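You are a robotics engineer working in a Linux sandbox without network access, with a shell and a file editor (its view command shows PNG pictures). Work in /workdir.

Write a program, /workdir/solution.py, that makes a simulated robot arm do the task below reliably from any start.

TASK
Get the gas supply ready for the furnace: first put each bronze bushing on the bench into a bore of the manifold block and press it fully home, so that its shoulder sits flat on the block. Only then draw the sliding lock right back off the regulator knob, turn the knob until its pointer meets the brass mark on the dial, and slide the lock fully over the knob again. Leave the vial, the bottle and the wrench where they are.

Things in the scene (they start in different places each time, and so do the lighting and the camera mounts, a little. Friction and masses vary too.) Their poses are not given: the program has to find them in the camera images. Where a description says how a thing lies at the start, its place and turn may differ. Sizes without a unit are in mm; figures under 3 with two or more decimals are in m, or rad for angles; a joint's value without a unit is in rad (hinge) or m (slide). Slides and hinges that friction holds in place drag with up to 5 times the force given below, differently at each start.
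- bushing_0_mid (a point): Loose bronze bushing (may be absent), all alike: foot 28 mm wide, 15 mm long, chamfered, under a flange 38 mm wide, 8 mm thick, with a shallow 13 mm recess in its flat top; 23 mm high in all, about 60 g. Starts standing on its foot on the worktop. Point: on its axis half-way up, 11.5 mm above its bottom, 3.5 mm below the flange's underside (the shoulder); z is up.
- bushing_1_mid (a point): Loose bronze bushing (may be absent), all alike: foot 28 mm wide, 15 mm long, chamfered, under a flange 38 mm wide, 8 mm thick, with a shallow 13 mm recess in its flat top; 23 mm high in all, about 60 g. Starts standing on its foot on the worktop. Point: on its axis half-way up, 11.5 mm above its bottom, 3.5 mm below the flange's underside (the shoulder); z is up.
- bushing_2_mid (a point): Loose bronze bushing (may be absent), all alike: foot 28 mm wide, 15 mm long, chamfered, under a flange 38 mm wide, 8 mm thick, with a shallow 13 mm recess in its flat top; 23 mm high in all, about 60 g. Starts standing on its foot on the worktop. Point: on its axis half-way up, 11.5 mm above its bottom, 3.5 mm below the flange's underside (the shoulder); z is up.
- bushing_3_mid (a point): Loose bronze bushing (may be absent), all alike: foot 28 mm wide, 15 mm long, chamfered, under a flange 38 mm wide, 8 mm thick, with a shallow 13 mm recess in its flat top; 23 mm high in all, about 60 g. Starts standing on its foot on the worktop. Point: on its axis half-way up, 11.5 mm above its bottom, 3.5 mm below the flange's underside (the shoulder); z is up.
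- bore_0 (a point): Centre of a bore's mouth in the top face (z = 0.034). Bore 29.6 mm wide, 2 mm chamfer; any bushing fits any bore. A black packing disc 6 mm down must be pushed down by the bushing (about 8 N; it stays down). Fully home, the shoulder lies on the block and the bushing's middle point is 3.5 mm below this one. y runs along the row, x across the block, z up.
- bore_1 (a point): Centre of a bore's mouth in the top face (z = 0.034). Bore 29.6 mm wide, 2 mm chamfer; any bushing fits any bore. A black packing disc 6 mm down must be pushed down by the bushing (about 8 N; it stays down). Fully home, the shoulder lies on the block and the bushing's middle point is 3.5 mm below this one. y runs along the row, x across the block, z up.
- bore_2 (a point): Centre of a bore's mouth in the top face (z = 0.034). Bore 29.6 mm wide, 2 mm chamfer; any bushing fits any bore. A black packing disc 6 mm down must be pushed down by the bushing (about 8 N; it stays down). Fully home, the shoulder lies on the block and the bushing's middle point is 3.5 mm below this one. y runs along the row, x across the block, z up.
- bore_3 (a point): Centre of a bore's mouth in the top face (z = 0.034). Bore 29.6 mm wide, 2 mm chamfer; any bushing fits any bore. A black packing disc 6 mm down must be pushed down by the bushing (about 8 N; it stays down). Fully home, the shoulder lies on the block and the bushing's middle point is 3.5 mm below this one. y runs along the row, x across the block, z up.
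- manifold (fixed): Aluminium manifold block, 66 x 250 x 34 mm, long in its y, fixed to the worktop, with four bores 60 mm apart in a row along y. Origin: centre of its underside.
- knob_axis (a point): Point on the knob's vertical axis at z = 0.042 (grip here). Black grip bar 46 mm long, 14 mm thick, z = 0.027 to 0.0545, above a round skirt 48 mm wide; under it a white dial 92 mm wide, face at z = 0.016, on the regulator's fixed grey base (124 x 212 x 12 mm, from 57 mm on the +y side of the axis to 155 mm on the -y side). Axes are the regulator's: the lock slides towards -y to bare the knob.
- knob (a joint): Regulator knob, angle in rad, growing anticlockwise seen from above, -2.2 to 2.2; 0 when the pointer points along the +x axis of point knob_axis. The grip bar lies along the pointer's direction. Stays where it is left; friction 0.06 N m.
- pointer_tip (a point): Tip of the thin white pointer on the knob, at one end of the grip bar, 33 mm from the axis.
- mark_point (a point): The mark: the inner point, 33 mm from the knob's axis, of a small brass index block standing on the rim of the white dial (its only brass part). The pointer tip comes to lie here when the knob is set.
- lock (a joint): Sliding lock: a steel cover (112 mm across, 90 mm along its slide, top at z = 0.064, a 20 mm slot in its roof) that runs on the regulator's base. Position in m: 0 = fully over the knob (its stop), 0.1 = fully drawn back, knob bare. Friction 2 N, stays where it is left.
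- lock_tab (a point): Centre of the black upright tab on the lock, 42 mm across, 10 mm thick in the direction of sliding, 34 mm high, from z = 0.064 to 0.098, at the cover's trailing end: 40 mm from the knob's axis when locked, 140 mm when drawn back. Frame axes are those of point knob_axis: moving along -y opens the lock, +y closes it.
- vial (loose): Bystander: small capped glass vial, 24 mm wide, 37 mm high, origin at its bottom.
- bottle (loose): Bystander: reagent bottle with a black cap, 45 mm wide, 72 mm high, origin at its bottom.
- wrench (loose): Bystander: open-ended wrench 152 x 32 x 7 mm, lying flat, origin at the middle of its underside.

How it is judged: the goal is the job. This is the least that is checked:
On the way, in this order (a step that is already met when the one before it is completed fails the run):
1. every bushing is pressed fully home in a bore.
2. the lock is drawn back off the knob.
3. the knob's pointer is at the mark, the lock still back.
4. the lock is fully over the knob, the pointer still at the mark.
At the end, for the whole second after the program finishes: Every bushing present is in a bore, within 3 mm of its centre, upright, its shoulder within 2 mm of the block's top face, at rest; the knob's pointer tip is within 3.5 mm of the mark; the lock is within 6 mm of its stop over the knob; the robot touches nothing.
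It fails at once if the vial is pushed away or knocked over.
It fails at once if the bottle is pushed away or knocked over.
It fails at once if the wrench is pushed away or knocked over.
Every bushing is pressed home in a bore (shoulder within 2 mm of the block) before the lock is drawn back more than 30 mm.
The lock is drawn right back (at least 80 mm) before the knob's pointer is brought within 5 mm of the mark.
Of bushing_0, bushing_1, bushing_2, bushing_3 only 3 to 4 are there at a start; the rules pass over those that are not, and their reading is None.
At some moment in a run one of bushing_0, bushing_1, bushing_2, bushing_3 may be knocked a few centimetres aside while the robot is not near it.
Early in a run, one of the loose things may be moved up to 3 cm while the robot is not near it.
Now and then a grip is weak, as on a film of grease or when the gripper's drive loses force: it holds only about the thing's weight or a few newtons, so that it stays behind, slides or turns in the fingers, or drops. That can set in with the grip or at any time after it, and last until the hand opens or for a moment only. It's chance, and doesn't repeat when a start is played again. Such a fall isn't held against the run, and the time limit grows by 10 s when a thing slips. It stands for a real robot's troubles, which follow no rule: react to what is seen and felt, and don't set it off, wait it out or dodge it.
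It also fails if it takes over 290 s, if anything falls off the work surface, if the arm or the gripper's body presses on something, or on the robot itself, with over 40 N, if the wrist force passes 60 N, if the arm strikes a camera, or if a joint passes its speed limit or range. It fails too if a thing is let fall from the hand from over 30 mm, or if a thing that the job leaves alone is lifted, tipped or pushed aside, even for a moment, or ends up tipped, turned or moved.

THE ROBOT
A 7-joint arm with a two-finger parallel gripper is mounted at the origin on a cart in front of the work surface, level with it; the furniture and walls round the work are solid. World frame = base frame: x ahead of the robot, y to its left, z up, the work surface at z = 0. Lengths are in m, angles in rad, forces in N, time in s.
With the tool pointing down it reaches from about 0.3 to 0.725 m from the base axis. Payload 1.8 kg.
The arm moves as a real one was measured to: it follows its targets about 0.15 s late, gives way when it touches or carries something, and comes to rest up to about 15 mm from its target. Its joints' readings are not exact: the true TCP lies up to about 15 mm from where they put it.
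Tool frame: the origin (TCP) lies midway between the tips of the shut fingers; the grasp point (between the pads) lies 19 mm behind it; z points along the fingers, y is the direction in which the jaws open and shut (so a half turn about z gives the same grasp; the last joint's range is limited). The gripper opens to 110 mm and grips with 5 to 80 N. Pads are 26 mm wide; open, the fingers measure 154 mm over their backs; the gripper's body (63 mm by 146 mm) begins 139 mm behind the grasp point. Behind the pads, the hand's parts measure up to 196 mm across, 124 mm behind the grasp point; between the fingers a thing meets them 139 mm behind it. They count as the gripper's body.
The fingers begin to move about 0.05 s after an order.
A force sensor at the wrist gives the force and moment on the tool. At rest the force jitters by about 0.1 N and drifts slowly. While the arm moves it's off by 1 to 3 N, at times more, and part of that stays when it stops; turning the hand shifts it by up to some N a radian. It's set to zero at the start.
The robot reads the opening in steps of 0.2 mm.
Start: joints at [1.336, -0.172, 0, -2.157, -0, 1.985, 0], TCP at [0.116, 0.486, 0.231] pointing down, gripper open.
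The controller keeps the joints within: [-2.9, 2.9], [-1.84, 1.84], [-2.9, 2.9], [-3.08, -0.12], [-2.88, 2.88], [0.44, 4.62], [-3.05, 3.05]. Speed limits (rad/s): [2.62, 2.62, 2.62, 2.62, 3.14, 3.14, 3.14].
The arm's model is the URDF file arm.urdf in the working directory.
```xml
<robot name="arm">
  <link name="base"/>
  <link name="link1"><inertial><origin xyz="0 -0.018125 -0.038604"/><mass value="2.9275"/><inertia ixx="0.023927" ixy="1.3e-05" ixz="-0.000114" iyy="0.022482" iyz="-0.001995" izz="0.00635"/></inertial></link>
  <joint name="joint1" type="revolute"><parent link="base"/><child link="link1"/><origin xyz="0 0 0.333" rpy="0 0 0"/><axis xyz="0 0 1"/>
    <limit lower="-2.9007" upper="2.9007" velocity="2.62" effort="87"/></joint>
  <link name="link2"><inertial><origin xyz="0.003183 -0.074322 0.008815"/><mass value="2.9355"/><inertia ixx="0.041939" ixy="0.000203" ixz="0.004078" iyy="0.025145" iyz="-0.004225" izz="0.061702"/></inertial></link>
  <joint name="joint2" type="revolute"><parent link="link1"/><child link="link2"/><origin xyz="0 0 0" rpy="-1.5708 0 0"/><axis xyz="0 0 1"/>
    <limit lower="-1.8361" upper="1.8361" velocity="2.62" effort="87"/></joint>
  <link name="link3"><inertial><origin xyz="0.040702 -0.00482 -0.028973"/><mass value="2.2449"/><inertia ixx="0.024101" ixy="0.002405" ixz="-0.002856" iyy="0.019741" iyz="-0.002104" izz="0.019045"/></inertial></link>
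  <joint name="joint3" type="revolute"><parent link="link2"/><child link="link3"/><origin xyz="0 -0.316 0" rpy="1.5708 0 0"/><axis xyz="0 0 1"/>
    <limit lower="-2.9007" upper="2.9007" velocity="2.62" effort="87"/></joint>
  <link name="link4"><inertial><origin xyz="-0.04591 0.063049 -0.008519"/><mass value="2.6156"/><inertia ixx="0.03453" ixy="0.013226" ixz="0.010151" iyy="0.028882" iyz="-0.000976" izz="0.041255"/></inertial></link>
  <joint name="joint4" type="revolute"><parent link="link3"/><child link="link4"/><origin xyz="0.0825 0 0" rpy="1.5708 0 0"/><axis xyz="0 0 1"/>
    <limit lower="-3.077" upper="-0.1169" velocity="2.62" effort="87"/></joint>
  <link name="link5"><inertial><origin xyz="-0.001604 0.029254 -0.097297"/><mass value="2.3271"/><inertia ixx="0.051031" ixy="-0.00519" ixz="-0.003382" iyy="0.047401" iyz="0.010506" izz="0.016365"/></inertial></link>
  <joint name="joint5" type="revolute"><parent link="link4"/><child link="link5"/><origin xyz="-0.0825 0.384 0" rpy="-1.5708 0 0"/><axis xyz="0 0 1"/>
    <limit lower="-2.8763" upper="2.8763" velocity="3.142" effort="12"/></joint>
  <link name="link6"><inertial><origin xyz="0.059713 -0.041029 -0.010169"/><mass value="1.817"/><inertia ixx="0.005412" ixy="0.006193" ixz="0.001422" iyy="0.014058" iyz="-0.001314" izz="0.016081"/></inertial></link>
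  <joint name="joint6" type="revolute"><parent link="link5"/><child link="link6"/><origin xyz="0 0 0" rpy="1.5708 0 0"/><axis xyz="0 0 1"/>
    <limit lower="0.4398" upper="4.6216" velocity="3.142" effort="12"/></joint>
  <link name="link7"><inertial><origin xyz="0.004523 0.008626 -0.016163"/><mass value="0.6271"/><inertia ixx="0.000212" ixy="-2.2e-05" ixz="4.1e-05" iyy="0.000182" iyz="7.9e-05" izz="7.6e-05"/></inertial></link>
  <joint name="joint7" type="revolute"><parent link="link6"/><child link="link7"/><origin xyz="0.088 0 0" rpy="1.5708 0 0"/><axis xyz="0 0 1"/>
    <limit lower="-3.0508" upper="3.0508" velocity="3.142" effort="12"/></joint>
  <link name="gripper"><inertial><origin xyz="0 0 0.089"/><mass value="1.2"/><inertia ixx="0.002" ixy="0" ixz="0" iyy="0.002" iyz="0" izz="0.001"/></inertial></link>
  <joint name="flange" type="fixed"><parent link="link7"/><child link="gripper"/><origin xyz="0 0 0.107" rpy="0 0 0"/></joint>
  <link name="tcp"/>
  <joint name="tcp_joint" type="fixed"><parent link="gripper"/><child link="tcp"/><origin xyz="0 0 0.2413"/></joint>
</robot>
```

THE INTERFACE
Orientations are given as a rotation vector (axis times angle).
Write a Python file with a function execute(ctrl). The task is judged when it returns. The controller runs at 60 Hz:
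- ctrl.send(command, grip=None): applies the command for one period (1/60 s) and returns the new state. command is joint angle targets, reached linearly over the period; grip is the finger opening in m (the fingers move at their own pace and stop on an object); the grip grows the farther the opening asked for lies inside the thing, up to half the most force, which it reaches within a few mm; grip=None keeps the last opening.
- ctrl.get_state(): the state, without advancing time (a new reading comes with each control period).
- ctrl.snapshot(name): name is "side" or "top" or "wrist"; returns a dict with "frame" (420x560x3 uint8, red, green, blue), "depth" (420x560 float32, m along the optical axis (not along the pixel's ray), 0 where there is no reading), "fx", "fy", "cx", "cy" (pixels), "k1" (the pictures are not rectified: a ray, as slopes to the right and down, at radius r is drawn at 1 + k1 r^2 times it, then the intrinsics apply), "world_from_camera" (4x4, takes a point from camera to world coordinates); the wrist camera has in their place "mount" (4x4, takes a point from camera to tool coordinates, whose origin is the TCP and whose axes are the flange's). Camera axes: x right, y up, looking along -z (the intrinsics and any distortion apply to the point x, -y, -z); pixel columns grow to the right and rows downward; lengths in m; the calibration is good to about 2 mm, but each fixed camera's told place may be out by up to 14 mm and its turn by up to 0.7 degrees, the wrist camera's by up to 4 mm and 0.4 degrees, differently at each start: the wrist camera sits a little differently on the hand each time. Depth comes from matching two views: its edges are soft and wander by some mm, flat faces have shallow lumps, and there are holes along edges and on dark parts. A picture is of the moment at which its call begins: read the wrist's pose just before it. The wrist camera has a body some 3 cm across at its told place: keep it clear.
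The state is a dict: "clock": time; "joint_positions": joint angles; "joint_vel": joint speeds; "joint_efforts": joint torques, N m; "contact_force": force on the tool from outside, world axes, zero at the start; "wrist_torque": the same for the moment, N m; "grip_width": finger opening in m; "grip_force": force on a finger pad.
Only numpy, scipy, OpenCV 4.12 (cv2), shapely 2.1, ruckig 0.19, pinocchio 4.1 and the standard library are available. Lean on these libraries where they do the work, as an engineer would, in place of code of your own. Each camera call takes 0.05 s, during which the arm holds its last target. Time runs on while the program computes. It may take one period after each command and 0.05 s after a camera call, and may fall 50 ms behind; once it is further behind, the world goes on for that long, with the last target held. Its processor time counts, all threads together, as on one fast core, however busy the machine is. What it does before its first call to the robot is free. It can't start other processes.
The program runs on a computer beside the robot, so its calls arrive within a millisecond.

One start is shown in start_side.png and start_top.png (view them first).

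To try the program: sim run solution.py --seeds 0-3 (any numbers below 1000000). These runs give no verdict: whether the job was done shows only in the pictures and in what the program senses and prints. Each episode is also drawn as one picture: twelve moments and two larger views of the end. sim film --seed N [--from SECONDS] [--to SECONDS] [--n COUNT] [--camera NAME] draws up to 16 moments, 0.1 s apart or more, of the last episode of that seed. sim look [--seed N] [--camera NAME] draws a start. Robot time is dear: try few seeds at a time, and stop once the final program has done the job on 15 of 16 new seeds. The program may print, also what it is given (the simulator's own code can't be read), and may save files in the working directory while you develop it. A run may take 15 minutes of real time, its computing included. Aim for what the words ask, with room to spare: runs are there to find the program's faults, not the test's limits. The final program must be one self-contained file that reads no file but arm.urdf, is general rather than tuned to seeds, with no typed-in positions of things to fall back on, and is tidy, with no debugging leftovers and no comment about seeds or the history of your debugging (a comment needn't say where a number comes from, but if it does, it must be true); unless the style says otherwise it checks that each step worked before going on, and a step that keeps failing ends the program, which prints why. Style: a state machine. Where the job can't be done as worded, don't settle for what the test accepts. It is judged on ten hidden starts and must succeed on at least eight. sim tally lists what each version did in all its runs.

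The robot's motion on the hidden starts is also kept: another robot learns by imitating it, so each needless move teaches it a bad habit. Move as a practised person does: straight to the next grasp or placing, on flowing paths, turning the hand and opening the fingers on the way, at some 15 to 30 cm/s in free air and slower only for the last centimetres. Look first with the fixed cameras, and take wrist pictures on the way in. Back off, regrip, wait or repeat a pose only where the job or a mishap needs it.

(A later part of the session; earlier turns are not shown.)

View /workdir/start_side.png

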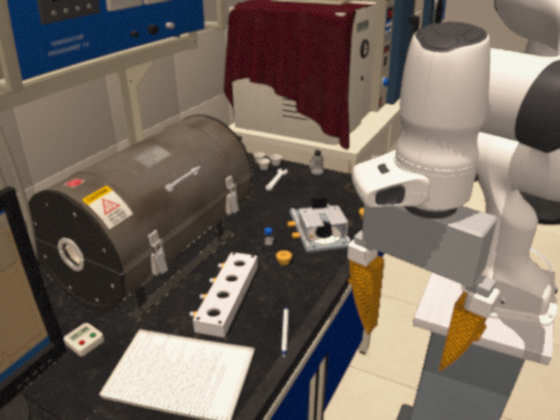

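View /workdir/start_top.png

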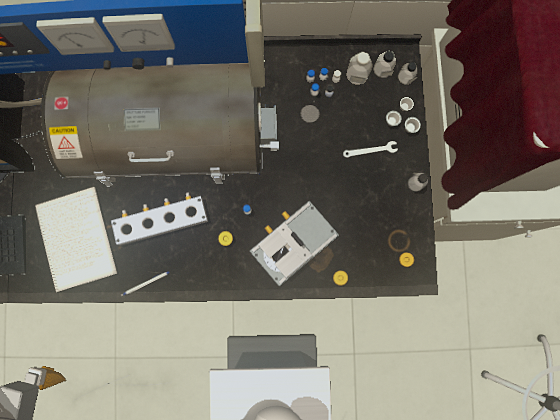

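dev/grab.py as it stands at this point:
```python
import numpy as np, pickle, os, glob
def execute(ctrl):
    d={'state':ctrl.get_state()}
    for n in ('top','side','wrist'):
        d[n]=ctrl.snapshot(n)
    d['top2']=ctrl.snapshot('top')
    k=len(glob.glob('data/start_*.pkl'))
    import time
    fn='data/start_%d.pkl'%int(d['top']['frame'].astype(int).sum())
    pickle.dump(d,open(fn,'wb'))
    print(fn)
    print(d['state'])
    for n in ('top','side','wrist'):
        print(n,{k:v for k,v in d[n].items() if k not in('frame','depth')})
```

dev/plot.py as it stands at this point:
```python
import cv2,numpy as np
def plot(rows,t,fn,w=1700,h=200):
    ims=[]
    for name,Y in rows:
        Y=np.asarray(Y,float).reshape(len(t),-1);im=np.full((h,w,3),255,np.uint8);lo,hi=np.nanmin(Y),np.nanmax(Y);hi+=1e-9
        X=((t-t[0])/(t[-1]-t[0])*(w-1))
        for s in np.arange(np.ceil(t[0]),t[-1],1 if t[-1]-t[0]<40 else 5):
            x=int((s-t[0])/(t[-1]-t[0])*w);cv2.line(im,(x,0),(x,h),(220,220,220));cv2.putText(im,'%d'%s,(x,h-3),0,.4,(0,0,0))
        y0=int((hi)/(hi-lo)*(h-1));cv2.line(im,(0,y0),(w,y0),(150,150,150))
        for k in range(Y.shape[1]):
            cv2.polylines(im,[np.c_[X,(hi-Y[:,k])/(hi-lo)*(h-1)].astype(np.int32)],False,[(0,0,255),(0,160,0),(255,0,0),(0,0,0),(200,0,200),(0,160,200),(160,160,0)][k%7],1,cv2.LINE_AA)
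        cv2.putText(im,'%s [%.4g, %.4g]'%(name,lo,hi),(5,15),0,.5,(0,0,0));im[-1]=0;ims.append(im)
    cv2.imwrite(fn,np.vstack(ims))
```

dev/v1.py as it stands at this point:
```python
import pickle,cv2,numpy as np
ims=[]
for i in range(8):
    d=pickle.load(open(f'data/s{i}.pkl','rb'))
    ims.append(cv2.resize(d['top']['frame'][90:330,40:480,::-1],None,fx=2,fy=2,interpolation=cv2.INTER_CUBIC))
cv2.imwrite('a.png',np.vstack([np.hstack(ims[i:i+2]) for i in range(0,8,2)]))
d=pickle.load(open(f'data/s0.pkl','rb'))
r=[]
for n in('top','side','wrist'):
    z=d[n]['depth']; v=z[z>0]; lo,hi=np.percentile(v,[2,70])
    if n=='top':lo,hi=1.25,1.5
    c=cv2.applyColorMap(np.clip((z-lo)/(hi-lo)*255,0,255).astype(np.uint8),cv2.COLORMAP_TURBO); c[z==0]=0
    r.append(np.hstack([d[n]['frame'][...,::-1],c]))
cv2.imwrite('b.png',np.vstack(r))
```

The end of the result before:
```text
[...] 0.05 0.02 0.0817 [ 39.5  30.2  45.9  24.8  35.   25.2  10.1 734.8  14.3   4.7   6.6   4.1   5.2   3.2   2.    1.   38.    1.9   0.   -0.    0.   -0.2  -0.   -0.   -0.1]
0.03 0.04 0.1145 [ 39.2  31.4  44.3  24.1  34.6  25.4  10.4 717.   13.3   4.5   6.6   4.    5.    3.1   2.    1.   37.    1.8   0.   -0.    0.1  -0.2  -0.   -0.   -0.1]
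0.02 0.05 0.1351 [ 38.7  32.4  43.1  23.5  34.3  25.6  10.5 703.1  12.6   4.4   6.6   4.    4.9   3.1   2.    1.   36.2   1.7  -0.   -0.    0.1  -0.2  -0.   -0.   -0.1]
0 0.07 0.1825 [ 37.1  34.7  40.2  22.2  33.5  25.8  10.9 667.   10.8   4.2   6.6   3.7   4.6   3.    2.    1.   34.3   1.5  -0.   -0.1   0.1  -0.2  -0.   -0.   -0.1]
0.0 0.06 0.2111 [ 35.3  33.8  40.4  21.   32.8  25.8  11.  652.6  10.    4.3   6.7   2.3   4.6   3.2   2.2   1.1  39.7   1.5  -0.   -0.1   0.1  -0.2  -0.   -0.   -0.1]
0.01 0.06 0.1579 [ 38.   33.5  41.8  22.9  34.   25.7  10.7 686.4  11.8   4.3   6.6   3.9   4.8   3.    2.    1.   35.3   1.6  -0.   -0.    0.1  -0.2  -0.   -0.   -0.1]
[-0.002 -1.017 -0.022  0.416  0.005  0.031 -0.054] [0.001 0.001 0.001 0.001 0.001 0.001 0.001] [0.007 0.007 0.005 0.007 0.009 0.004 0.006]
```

```bash
cd /workdir; sim run dev/grab.py --seeds 8-31 > log.txt; i=8; for f in $(grep -o "data/start_.*pkl" log.txt); do mv $f data/s$i.pkl; i=$((i+1)); done
cat > dev/v1.py <<'E'
import pickle,cv2,numpy as np
ims=[]
for i in range(8,32):
    d=pickle.load(open(f'data/s{i}.pkl','rb'))
    ims.append(cv2.putText(cv2.resize(d['top']['frame'][120:315,90:460,::-1],None,fx=1.3,fy=1.3,interpolation=cv2.INTER_CUBIC),str(i),(5,20),0,.7,(0,255,0),2))
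cv2.imwrite('a.png',np.vstack([np.hstack(ims[i:i+4]) for i in range(0,24,4)]))
E
python3 dev/v1.py
cat > dev/v7.py <<'E'
exec(open('dev/v5.py').read().split("for fr in")[0])
from scipy.signal import savgol_filter
a=savgol_filter(v,5,2,deriv=1,delta=1/60,axis=0)
J=np.array([pin.computeFrameJacobian(M,D,x,M.getFrameId('gripper'),pin.LOCAL_WORLD_ALIGNED).copy() for x in q])
r=tau-np.array([pin.rnea(M,D,*x).copy() for x in zip(q,v,a)])
free=good&np.roll(good,-3)&(abs(Fo[:,2])<3)
ims=[]
for j in range(7):
    k=free&(abs(v[:,j])>.01)
    A=np.c_[np.sign(v[k,j]),v[k,j],a[k,j],np.ones(k.sum()),J[k,2,j],np.sign(v[k,j])*abs(g[k,j])];c=np.linalg.lstsq(A,r[k,j],rcond=None)[0];print(j,k.sum(),c,np.std(A@c-r[k,j]))
    im=np.full((400,450,3),255,np.uint8);cv2.line(im,(0,200),(450,200),(0,0,0));cv2.line(im,(225,0),(225,400),(0,0,0))
    for x,y in zip(v[free,j],(r[:,j]-c[2]*a[:,j]-2.5*J[:,2,j])[free]):cv2.circle(im,(int(225+x*500),int(200-y*100)),1,(255,0,0))
    ims.append(im)
ims.append(im*0);cv2.imwrite('b.png',np.vstack([np.hstack(ims[:4]),np.hstack(ims[4:])]))
E
python3 dev/v7.py
```

View /workdir/a.png

View /workdir/b.png

```text
0 557 [ 0.859 -0.534  0.139 -0.072  0.    -0.   ] 0.10593494126319285
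1 737 [ 0.518 -0.105  0.238  0.219  3.501  0.023] 0.16659481192358194
2 100 [  0.561   2.071   0.717   0.132 -48.834   0.052] 0.11750915755240307
3 566 [ 0.362 -0.122  0.096 -1.038  3.765  0.025] 0.09601254702774711
4 420 [ 0.784 -0.027  0.037  0.039  0.227  0.002] 0.01745177157788883
5 607 [ 0.973 -0.012  0.045 -0.547  5.896 -0.02 ] 0.05164642814562001
6 508 [ 0.484 -0.032  0.035 -0.012  0.     1.387] 0.019480706776246987
```

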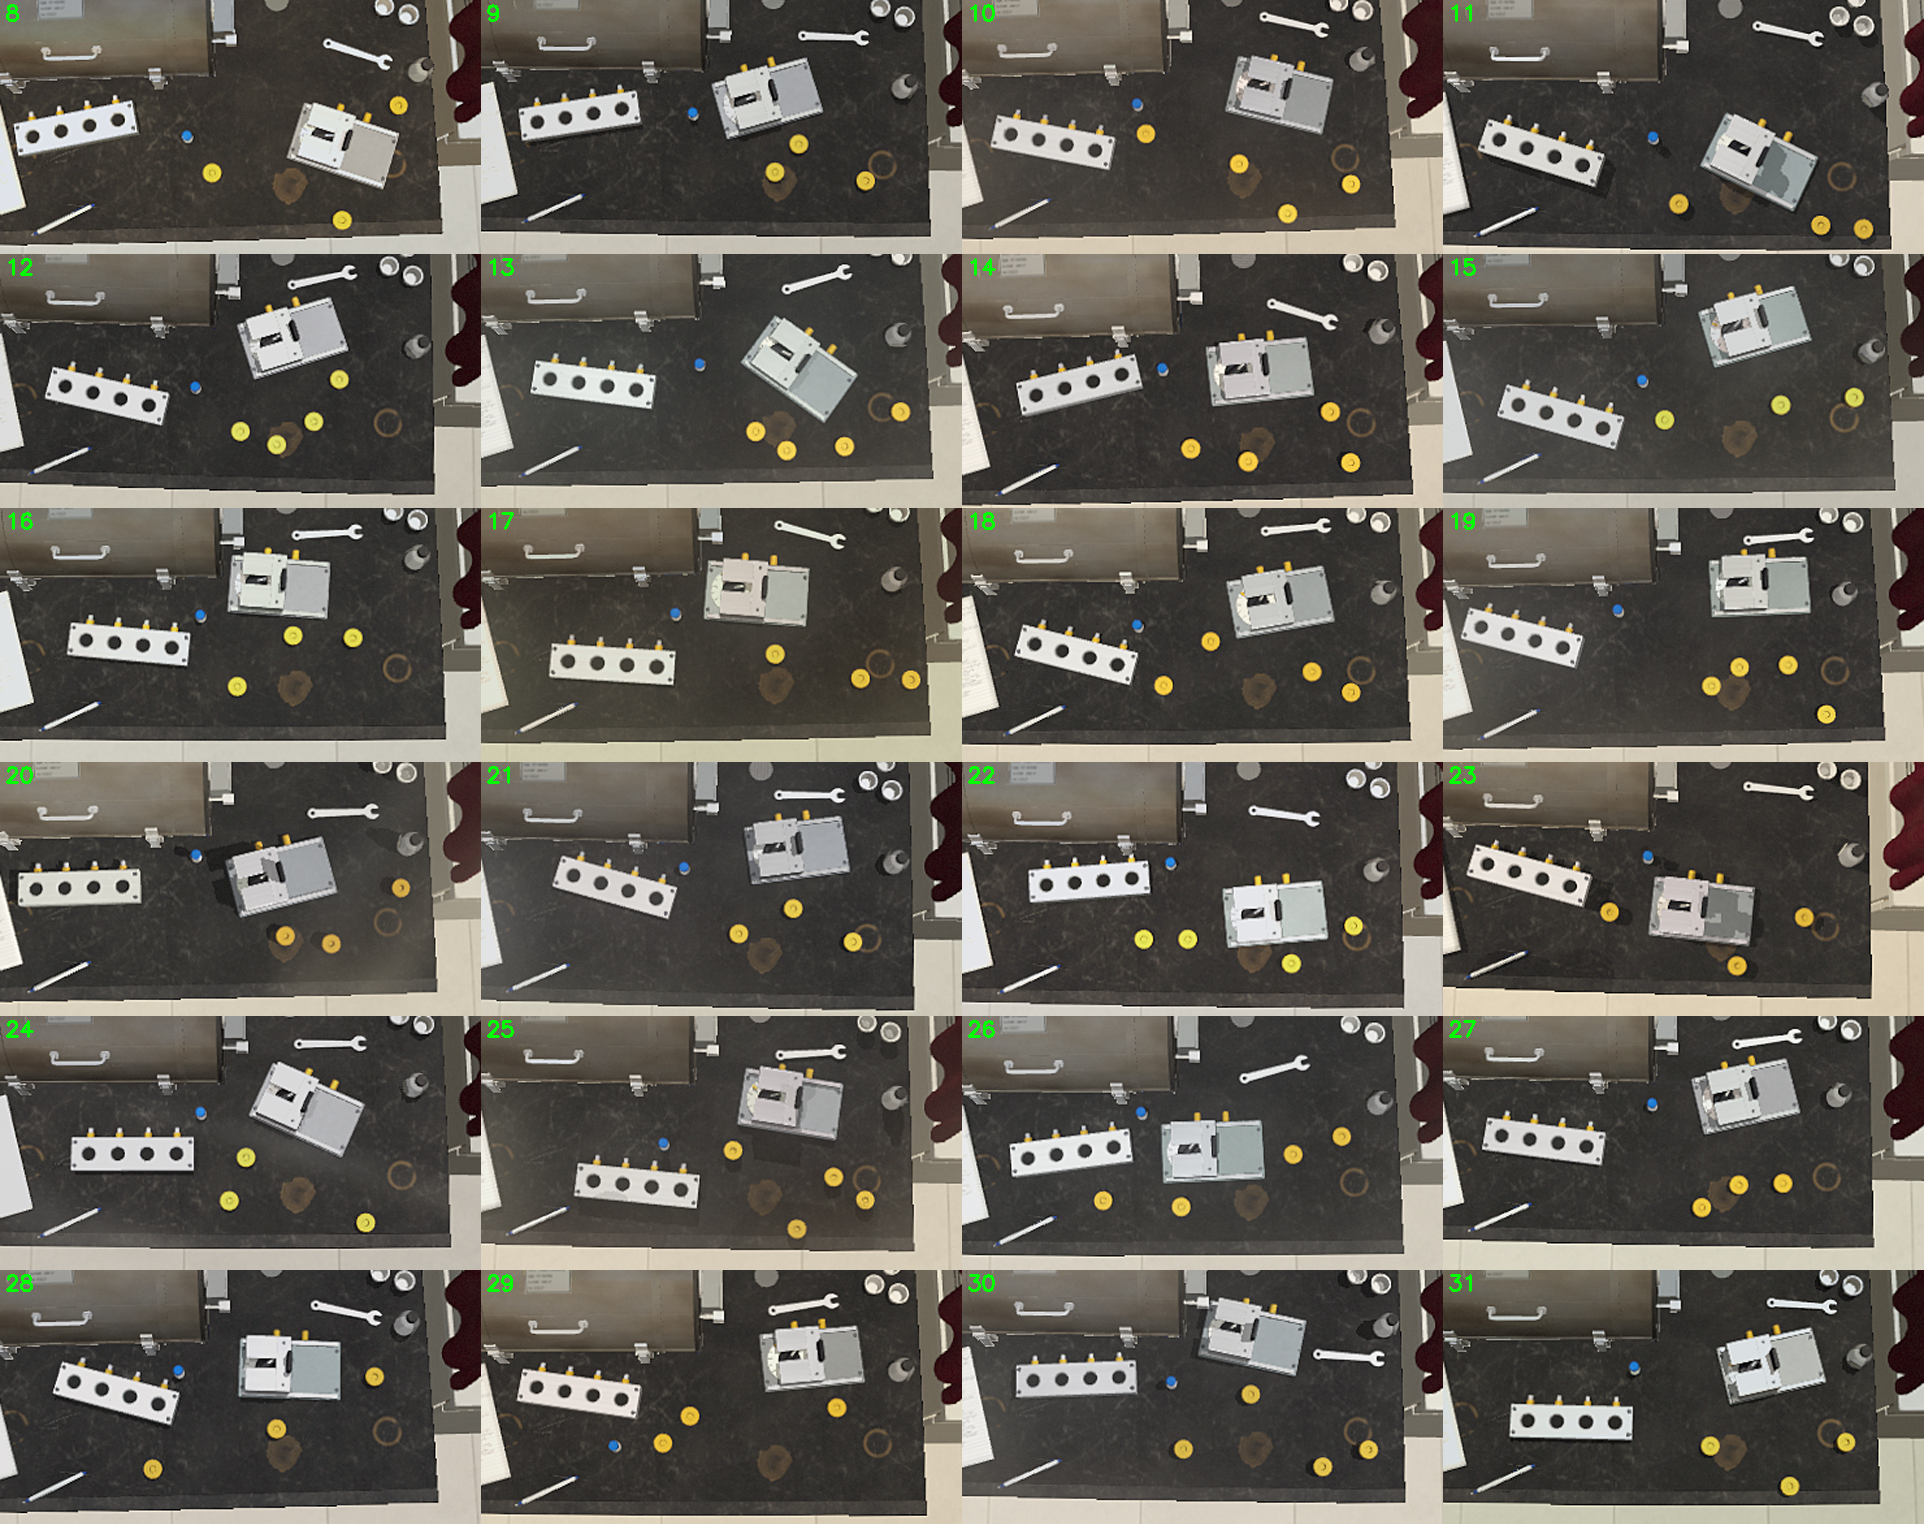

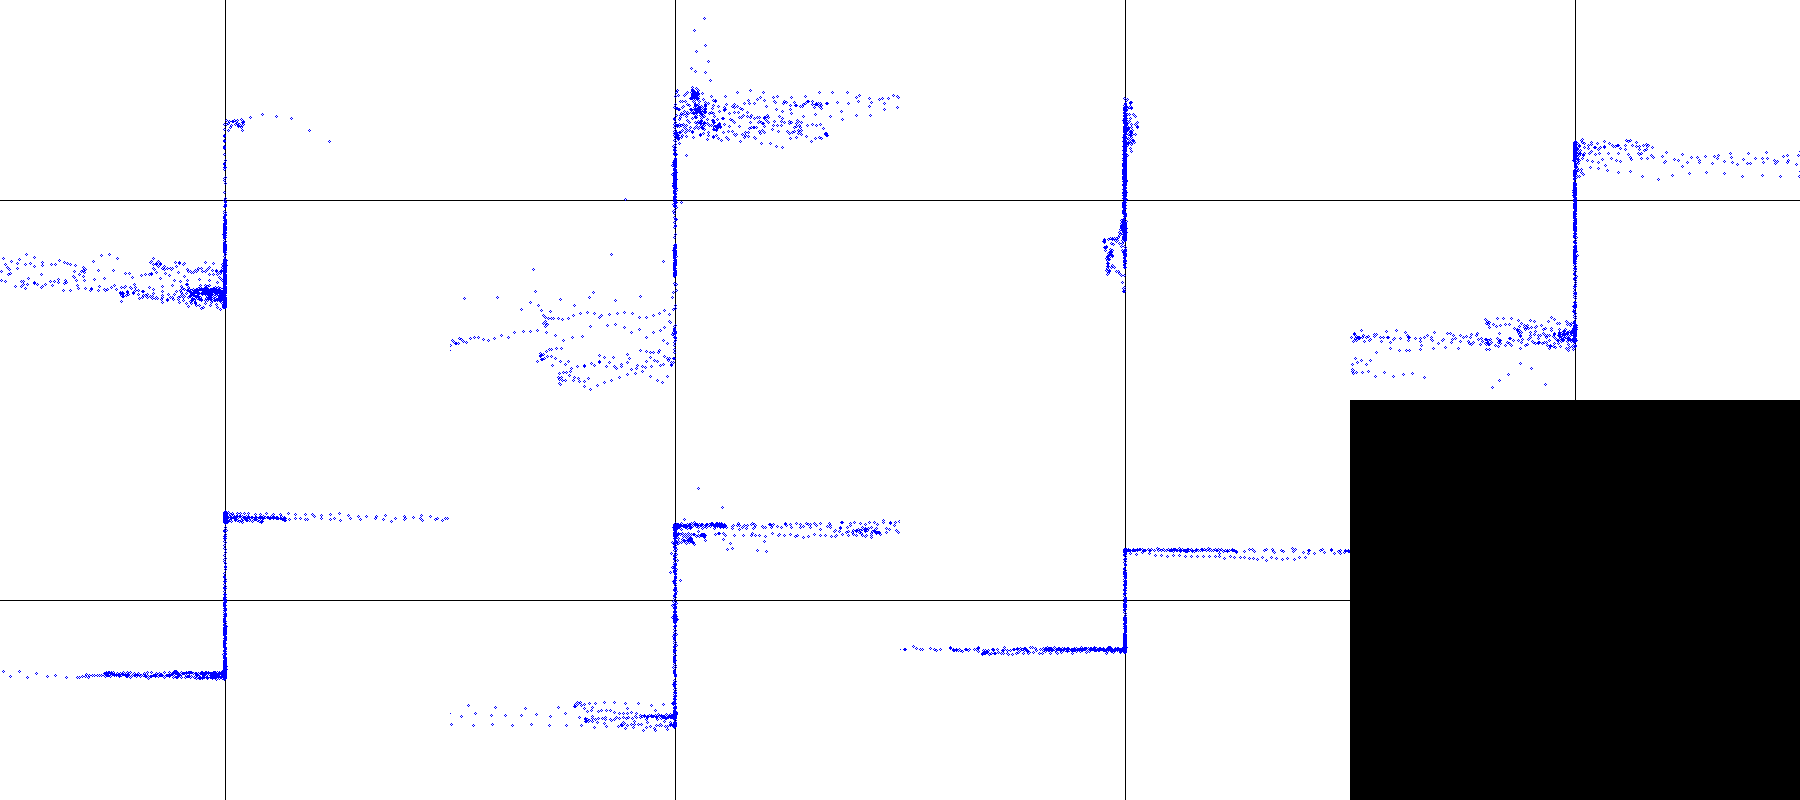

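```bash
cd /workdir; cat > dev/p1_arm.py <<'E'
# ---------------------------------------------------------------- arm

DT = 1 / 60
CAMERA_TIME = 0.05                 # the arm holds its target this long for a picture
LEAD = 0.075 + DT                  # from sending a target until the arm's controller acts on it
Q_MIN = np.array([-2.9, -1.84, -2.9, -3.08, -2.88, 0.44, -3.05])
Q_MAX = np.array([2.9, 1.84, 2.9, -0.12, 2.88, 4.62, 3.05])
# The arm's own controller (springs and dampers at the joints and at the flange) and
# its mechanics, as fitted to logged joint torques.
JOINT_SPRING = np.array([40., 30, 50, 25, 35, 25, 10])
JOINT_DAMPER = np.array([4., 6, 5, 5, 3, 2, 1])
FLANGE_SPRING = np.array([750., 750, 750, 15, 15, 15])
FLANGE_DAMPER = np.array([37., 37, 37, 2, 2, 2])
FRICTION = np.array([0.8, 1.15, 0.6, 0.88, 0.78, 0.95, 0.49])
ROTOR_INERTIA = np.array([0.14, 0.2, 0.14, 0.1, 0.04, 0.04, 0.04])
EXTRA_WEIGHT = 2.6                 # N at the flange that the URDF leaves out
DRIVEN = [0, 1, 3, 4, 5, 6]        # joint 3 is kept at zero

FAST = (0.27, 0.9, 5.0)            # limits of a stroke: speed, acceleration, jerk
BRISK = (0.16, 0.8, 6.0)
GENTLE = (0.05, 0.35, 4.0)
TURN_RADIUS = 0.18                 # turning the hand 1 rad is timed like this much travel
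UP = np.array([0., 0, 1, 0, 0])


def wrap(angle):
    return (angle + np.pi) % (2 * np.pi) - np.pi


def heading(angle):
    return np.array([np.cos(angle), np.sin(angle)])


def hand_rotation(yaw, lean):
    """Tool axes: the camera's side faces `yaw`, the fingers point `lean` ahead of straight down."""
    cy, sy, cl, sl = np.cos(yaw), np.sin(yaw), np.cos(lean), np.sin(lean)
    return np.array([[cy * cl, sy, cy * sl], [sy * cl, -cy, sy * sl], [sl, 0 * sl, -cl]])


class Stroke:
    """A straight, jerk-limited change of pose (x, y, z, yaw, lean). Strokes that overlap in
    time add up, which rounds corners and lets a correction join a move that is under way."""

    def __init__(self, delta, limits, start=0.0):
        self.delta, self.start = np.array(delta, float), start
        self.length = max(np.linalg.norm(self.delta[:3]), TURN_RADIUS * abs(self.delta[3]),
                          2 * TURN_RADIUS * abs(self.delta[4]), 1e-6)
        request = ruckig.InputParameter(1)
        request.target_position = [self.length]
        request.max_velocity, request.max_acceleration, request.max_jerk = ([v] for v in limits)
        self.profile = ruckig.Trajectory(1)
        ruckig.Ruckig(1).calculate(request, self.profile)
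        self.duration = self.profile.duration

    @property
    def end(self):
        return self.start + self.duration

    def share(self, elapsed):
        return self.profile.at_time(min(max(elapsed, 0.0), self.duration))[0][0] / self.length

    def time_for(self, distance):
        """Time from the stroke's start until it has covered the distance."""
        times = np.linspace(0, self.duration, 30)
        return float(np.interp(distance / self.length, [self.share(t) for t in times], times))

    def at(self, time):
        return self.delta * self.share(time - self.start)


class Arm:
    """Follows a sum of strokes. Joint targets are offset by what the soft controller needs to
    overcome inertia, damping and friction, and a slow trim removes the error that is left."""

    def __init__(self, ctrl):
        self.ctrl = ctrl
        self.model = pin.buildModelFromUrdf("arm.urdf")
        self.data = self.model.createData()
        self.tcp_frame = self.model.getFrameId("tcp")
        self.flange_frame = self.model.getFrameId("gripper")
        self.state = ctrl.get_state()
        self.q_plan = np.array(self.state["joint_positions"])
        self.origin = self.pose()
        self.strokes = []
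        self.planned = deque([(self.now, self.q_plan)], maxlen=12)
        self.trim = np.zeros(7)            # joint torques
        self.trimming = True
        self.push = np.zeros(3)            # force that the tool is to exert, world axes
        self.opening = None

    @property
    def now(self):
        return self.state["clock"]

    @property
    def soon(self):
        """The earliest time at which a new stroke can start."""
        return self.now + LEAD + DT

    @property
    def force(self):
        return np.array(self.state["contact_force"])

    @property
    def width(self):
        return self.state["grip_width"]

    @property
    def goal(self):
        return self.origin + sum(s.delta for s in self.strokes)

    @property
    def arrival(self):
        return max([s.end for s in self.strokes], default=self.now)

    def tool(self, q=None):
        q = np.asarray(self.state["joint_positions"]) if q is None else q
        pin.framesForwardKinematics(self.model, self.data, q)
        return self.data.oMf[self.tcp_frame].homogeneous.copy()

    def pose(self):
        """Measured pose; the yaw is unwrapped to follow the last joint."""
        q, tool = self.state["joint_positions"], self.tool()
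        yaw = np.arctan2(tool[0, 1], -tool[1, 1])
        return np.r_[tool[:3, 3], q[0] - q[6] + wrap(yaw - q[0] + q[6]), np.arcsin(tool[2, 0])]

    def reference(self, time):
        return self.origin + sum(s.at(time) for s in self.strokes)

    def jacobian(self, q, frame):
        return pin.computeFrameJacobian(self.model, self.data, q, frame, pin.LOCAL_WORLD_ALIGNED)

    def solve(self, pose, q, steps=2):
        q, rotation = q.copy(), hand_rotation(*pose[3:])
        for _ in range(steps):
            tool = self.tool(q)
            error = np.r_[pose[:3] - tool[:3, 3], pin.log3(rotation @ tool[:3, :3].T)]
            step = np.linalg.solve(self.jacobian(q, self.tcp_frame)[:, DRIVEN], error)
            q[DRIVEN] += step / max(1.0, np.abs(step).max() / 0.4)
        return q

    def reaches(self, pose):
        azimuth = np.arctan2(pose[1], pose[0])
        q = self.solve(pose, np.array([azimuth, 0.3, 0, -1.9, 0, 2.2, azimuth - pose[3]]), 7)
        return (np.linalg.norm(self.tool(q)[:3, 3] - pose[:3]) < 1e-3 and q[3] < -0.65
                and np.all(q > Q_MIN + 0.1) and np.all(q < Q_MAX - 0.1))

    def add(self, delta, limits, start=0.0):
        stroke = Stroke(delta, limits, max(start, self.soon))
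        self.strokes.append(stroke)
        return stroke

    def aim(self, pose, limits=BRISK, start=0.0):
        """Add the stroke that makes the motion end at `pose`."""
        return self.add(pose - self.goal, limits, start)

    def halt(self, pose=None):
        """Drop all strokes and stay at `pose`, by default the measured one."""
        self.origin, self.strokes = self.pose() if pose is None else pose, []
        self.q_plan = self.solve(self.origin, self.q_plan, 4)
        self.planned = deque([(self.now, self.q_plan)], maxlen=12)

    def step(self, hold=0.0):
        """Send one target; `hold` is how long it will stay in force beyond its period."""
        time = self.now + LEAD + hold / 2
        for stroke in [s for s in self.strokes if s.end < self.now]:
            self.origin = self.origin + stroke.delta
            self.strokes.remove(stroke)
        q = self.q_plan = self.solve(self.reference(time), self.q_plan)
        before, after = (self.solve(self.reference(time + d), q) for d in (-DT, DT))
        speed, acceleration = (after - before) / (2 * DT), (after - 2 * q + before) / DT ** 2
        times, plans = zip(*self.planned)
        error = np.array([np.interp(self.now, times, column) for column in np.transpose(plans)])
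        error -= self.state["joint_positions"]
        self.planned.append((time, q))

        flange = self.jacobian(q, self.flange_frame)
        spring = np.diag(JOINT_SPRING) + flange.T * FLANGE_SPRING @ flange
        damper = np.diag(JOINT_DAMPER) + flange.T * FLANGE_DAMPER @ flange
        inertia = pin.crba(self.model, self.data, q) + np.diag(ROTOR_INERTIA)
        urge = speed
        if self.trimming:
            urge = speed + URGE * error
            self.trim += TRIM_RATE * DT * spring @ np.clip(error, -0.01, 0.01)
            self.trim = np.clip(self.trim, -1.2 * FRICTION, 1.2 * FRICTION)
        torque = (inertia @ acceleration + damper @ speed + self.trim + EXTRA_WEIGHT * flange[2]
                  + SHARE * FRICTION * np.tanh(urge / CREEP)
                  + self.jacobian(q, self.tcp_frame)[:3].T @ self.push)
        target = np.clip(q + np.linalg.solve(spring, torque), Q_MIN + 0.02, Q_MAX - 0.02)
        self.state = self.ctrl.send(target, self.opening)

    def run(self, until, stop=None):
        """Follow the strokes until the given time; True if `stop` ended it early."""
        while self.now < until:
            self.step()
            if stop and stop():
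                return True
        return False

    def snapshot(self, camera):
        """A picture, with the tool's pose and the opening at that moment."""
        self.state = self.ctrl.get_state()
        self.step(hold=CAMERA_TIME)
        tool, width = self.tool(), self.width
        shot = self.ctrl.snapshot(camera)
        self.state = self.ctrl.get_state()
        return shot, tool, width

E
cat > dev/offsim.py <<'E'
import numpy as np,pinocchio as pin,ruckig,sys
from collections import deque
sys.path.insert(0,'dev');from plot import plot
exec(open('dev/p1_arm.py').read())
class Sim:
    def __init__(s,fs,w):
        s.M=pin.buildModelFromUrdf('arm.urdf');s.D=s.M.createData();s.q=np.array([1.336,-.172,0,-2.157,0,1.985,0]);s.v=np.zeros(7);s.t=0;s.c=[s.q.copy()]*19;s.f=FRICTION*fs;s.w=w;s.imp=np.zeros(7);s.F=s.M.getFrameId('gripper')
    def get_state(s): return dict(clock=s.t,joint_positions=s.q.copy(),contact_force=np.zeros(3),grip_width=0)
    def send(s,c,g=None):
        a=s.c[-1];h=1/240
        J=pin.computeFrameJacobian(s.M,s.D,s.q,s.F,pin.LOCAL_WORLD_ALIGNED);K=np.diag(JOINT_SPRING)+J.T*FLANGE_SPRING@J;B=np.diag(JOINT_DAMPER)+J.T*FLANGE_DAMPER@J
        Mm=pin.crba(s.M,s.D,s.q)+np.diag(ROTOR_INERTIA);A=np.linalg.inv(Mm+h*B)
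        co=pin.rnea(s.M,s.D,s.q,s.v,np.zeros(7)).copy()-pin.computeGeneralizedGravity(s.M,s.D,s.q)
        for i in range(4):
            s.c.append(a+(c-a)*(i+1)/4);v=A@(Mm@s.v+h*(K@(s.c[-19]-s.q)-s.w*J[2]-co)+s.imp)
            for _ in range(4):
                for j in range(7):
                    n=min(max(s.imp[j]-v[j]/A[j,j],-s.f[j]*h),s.f[j]*h);v=v+A[:,j]*(n-s.imp[j]);s.imp[j]=n
            s.v=v;s.q=s.q+h*v
        s.t+=1/60;return s.get_state()
    def snapshot(s,n):
        for _ in range(3):s.send(s.c[-1])
def trial(seed,pl=False,sp=.15):
    r=np.random.default_rng(seed);sim=Sim(1+r.uniform(-sp,sp,7),r.uniform(2,3.4));a=Arm(sim);L=[];st=a.step
    def step(hold=0):
        ref=a.reference(a.now+DT);st(hold);L.append((a.now,a.pose()-ref,a.pose(),sim.c[-1]-sim.q,a.trim.copy()))
    a.step=step;errs=[]
    for k in range(4):
        p=np.array([r.uniform(.4,.6),r.uniform(0.1,.3) if k%2 else r.uniform(-.3,0),.07,0,.26]);p[3]=np.arctan2(p[1],p[0])*.5
        if k:a.add(UP*.04,BRISK)
        s=a.aim(p,FAST,a.soon+.2);a.run(s.end-.9);a.snapshot('w');a.add(np.r_[r.normal(0,.005,2),0,0,0],BRISK)
        a.run(s.end-.35);a.snapshot('w');a.add(np.r_[r.normal(0,.001,2),0,0,0],BRISK)
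        d=a.add(-UP*.03,GENTLE,s.end-.2);a.run(d.end-.3);e1=L[-1][1];a.run(d.end+.05);errs.append(np.r_[e1[:2],L[-1][1][:3]]);a.run(a.now+.5)
    if pl:
        t,e,p,c,tr=map(np.array,zip(*L));plot([('e',e[:,:3]*1e3),('ang',e[:,3:]),('p',p[:,:3]),('c',c),('trim',tr)],t,'a.png',h=260)
    return errs
if __name__=='__main__':
  for URGE,TRIM_RATE,SHARE,CREEP in[(0,0,.9,.01),(0,3,.9,.01),(3,0,.9,.01),(3,2,.9,.01),(3,2,.8,.01),(3,2,1,.01),(6,2,.9,.02),(6,4,.9,.02),(2,3,.9,.005),(5,2,.9,.005),(2,3,.9,.02)]:
    e=np.vstack([trial(s) for s in range(4)])*1e3;print(URGE,TRIM_RATE,SHARE,CREEP,np.sqrt((e**2).mean(0)).round(2),abs(e).max(0).round(2))
  URGE,TRIM_RATE,SHARE,CREEP=3,2,.9,.01;trial(0,True)
E
time python3 dev/offsim.py
```

View /workdir/a.png

```text
0 0 0.9 0.01 [0.71 0.4  0.66 0.5  0.56] [1.51 0.77 1.58 0.92 0.67]
0 3 0.9 0.01 [0.59 0.56 0.46 0.31 0.16] [1.47 1.41 0.79 0.71 0.35]
3 0 0.9 0.01 [0.75 0.31 0.65 0.31 0.55] [1.63 0.68 1.53 0.52 0.64]
3 2 0.9 0.01 [0.76 0.53 0.33 0.22 0.08] [2.06 1.15 0.93 0.57 0.15]
3 2 0.8 0.01 [0.97 0.59 0.5  0.28 0.22] [2.42 1.1  1.45 0.56 0.49]
3 2 1 0.01 [0.52 0.53 0.24 0.19 0.11] [1.48 1.17 0.63 0.58 0.23]
6 2 0.9 0.02 [0.68 0.49 0.4  0.28 0.11] [1.78 0.99 1.1  0.71 0.22]
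6 4 0.9 0.02 [0.6  0.5  0.24 0.23 0.34] [1.02 1.1  0.61 0.39 0.65]
2 3 0.9 0.005 [0.6  0.4  0.21 0.16 0.13] [1.48 0.75 0.76 0.44 0.22]
5 2 0.9 0.005 [0.81 0.54 0.27 0.15 0.06] [2.13 0.99 0.66 0.33 0.14]
2 3 0.9 0.02 [0.61 0.67 0.43 0.33 0.19] [1.42 1.28 0.72 0.85 0.41]

real	0m17.775s
user	0m18.018s
sys	0m0.036s
```

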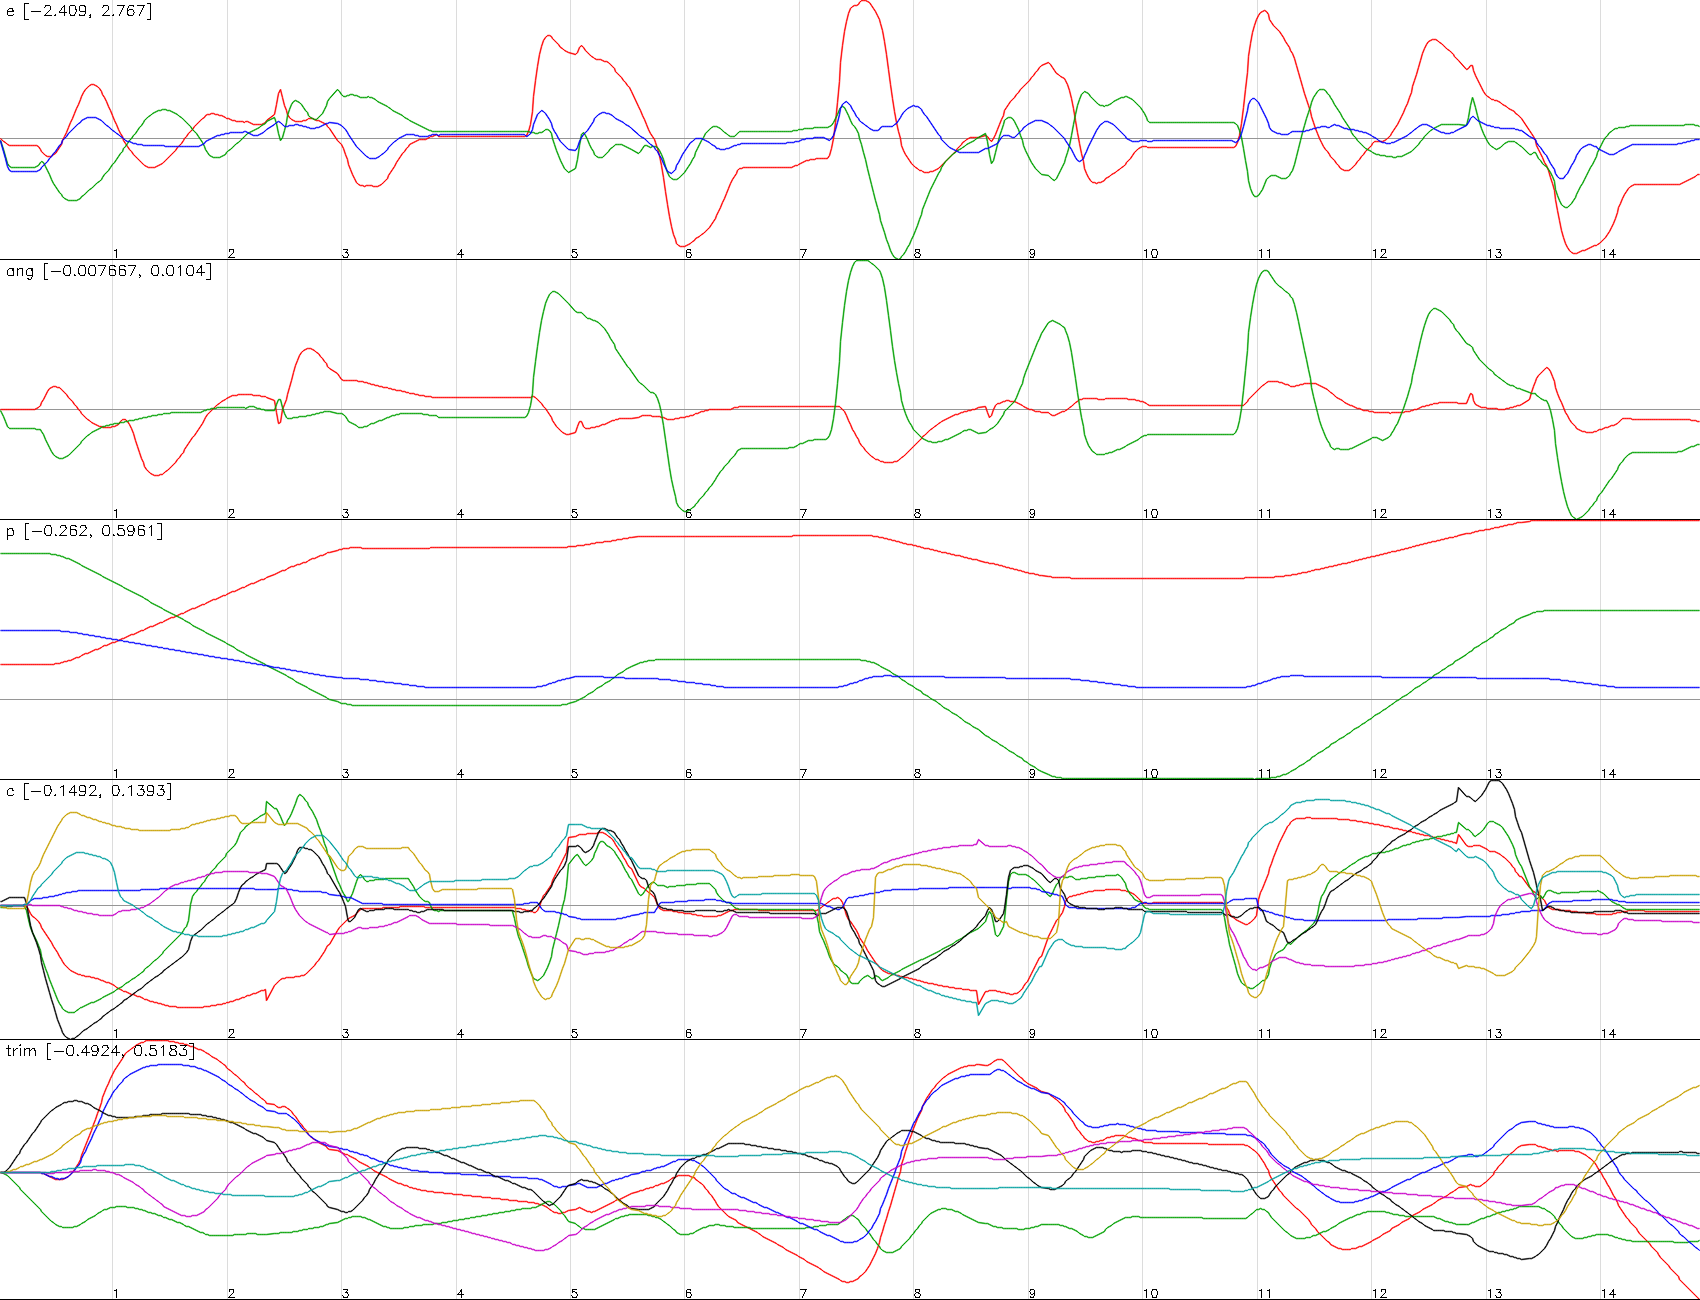

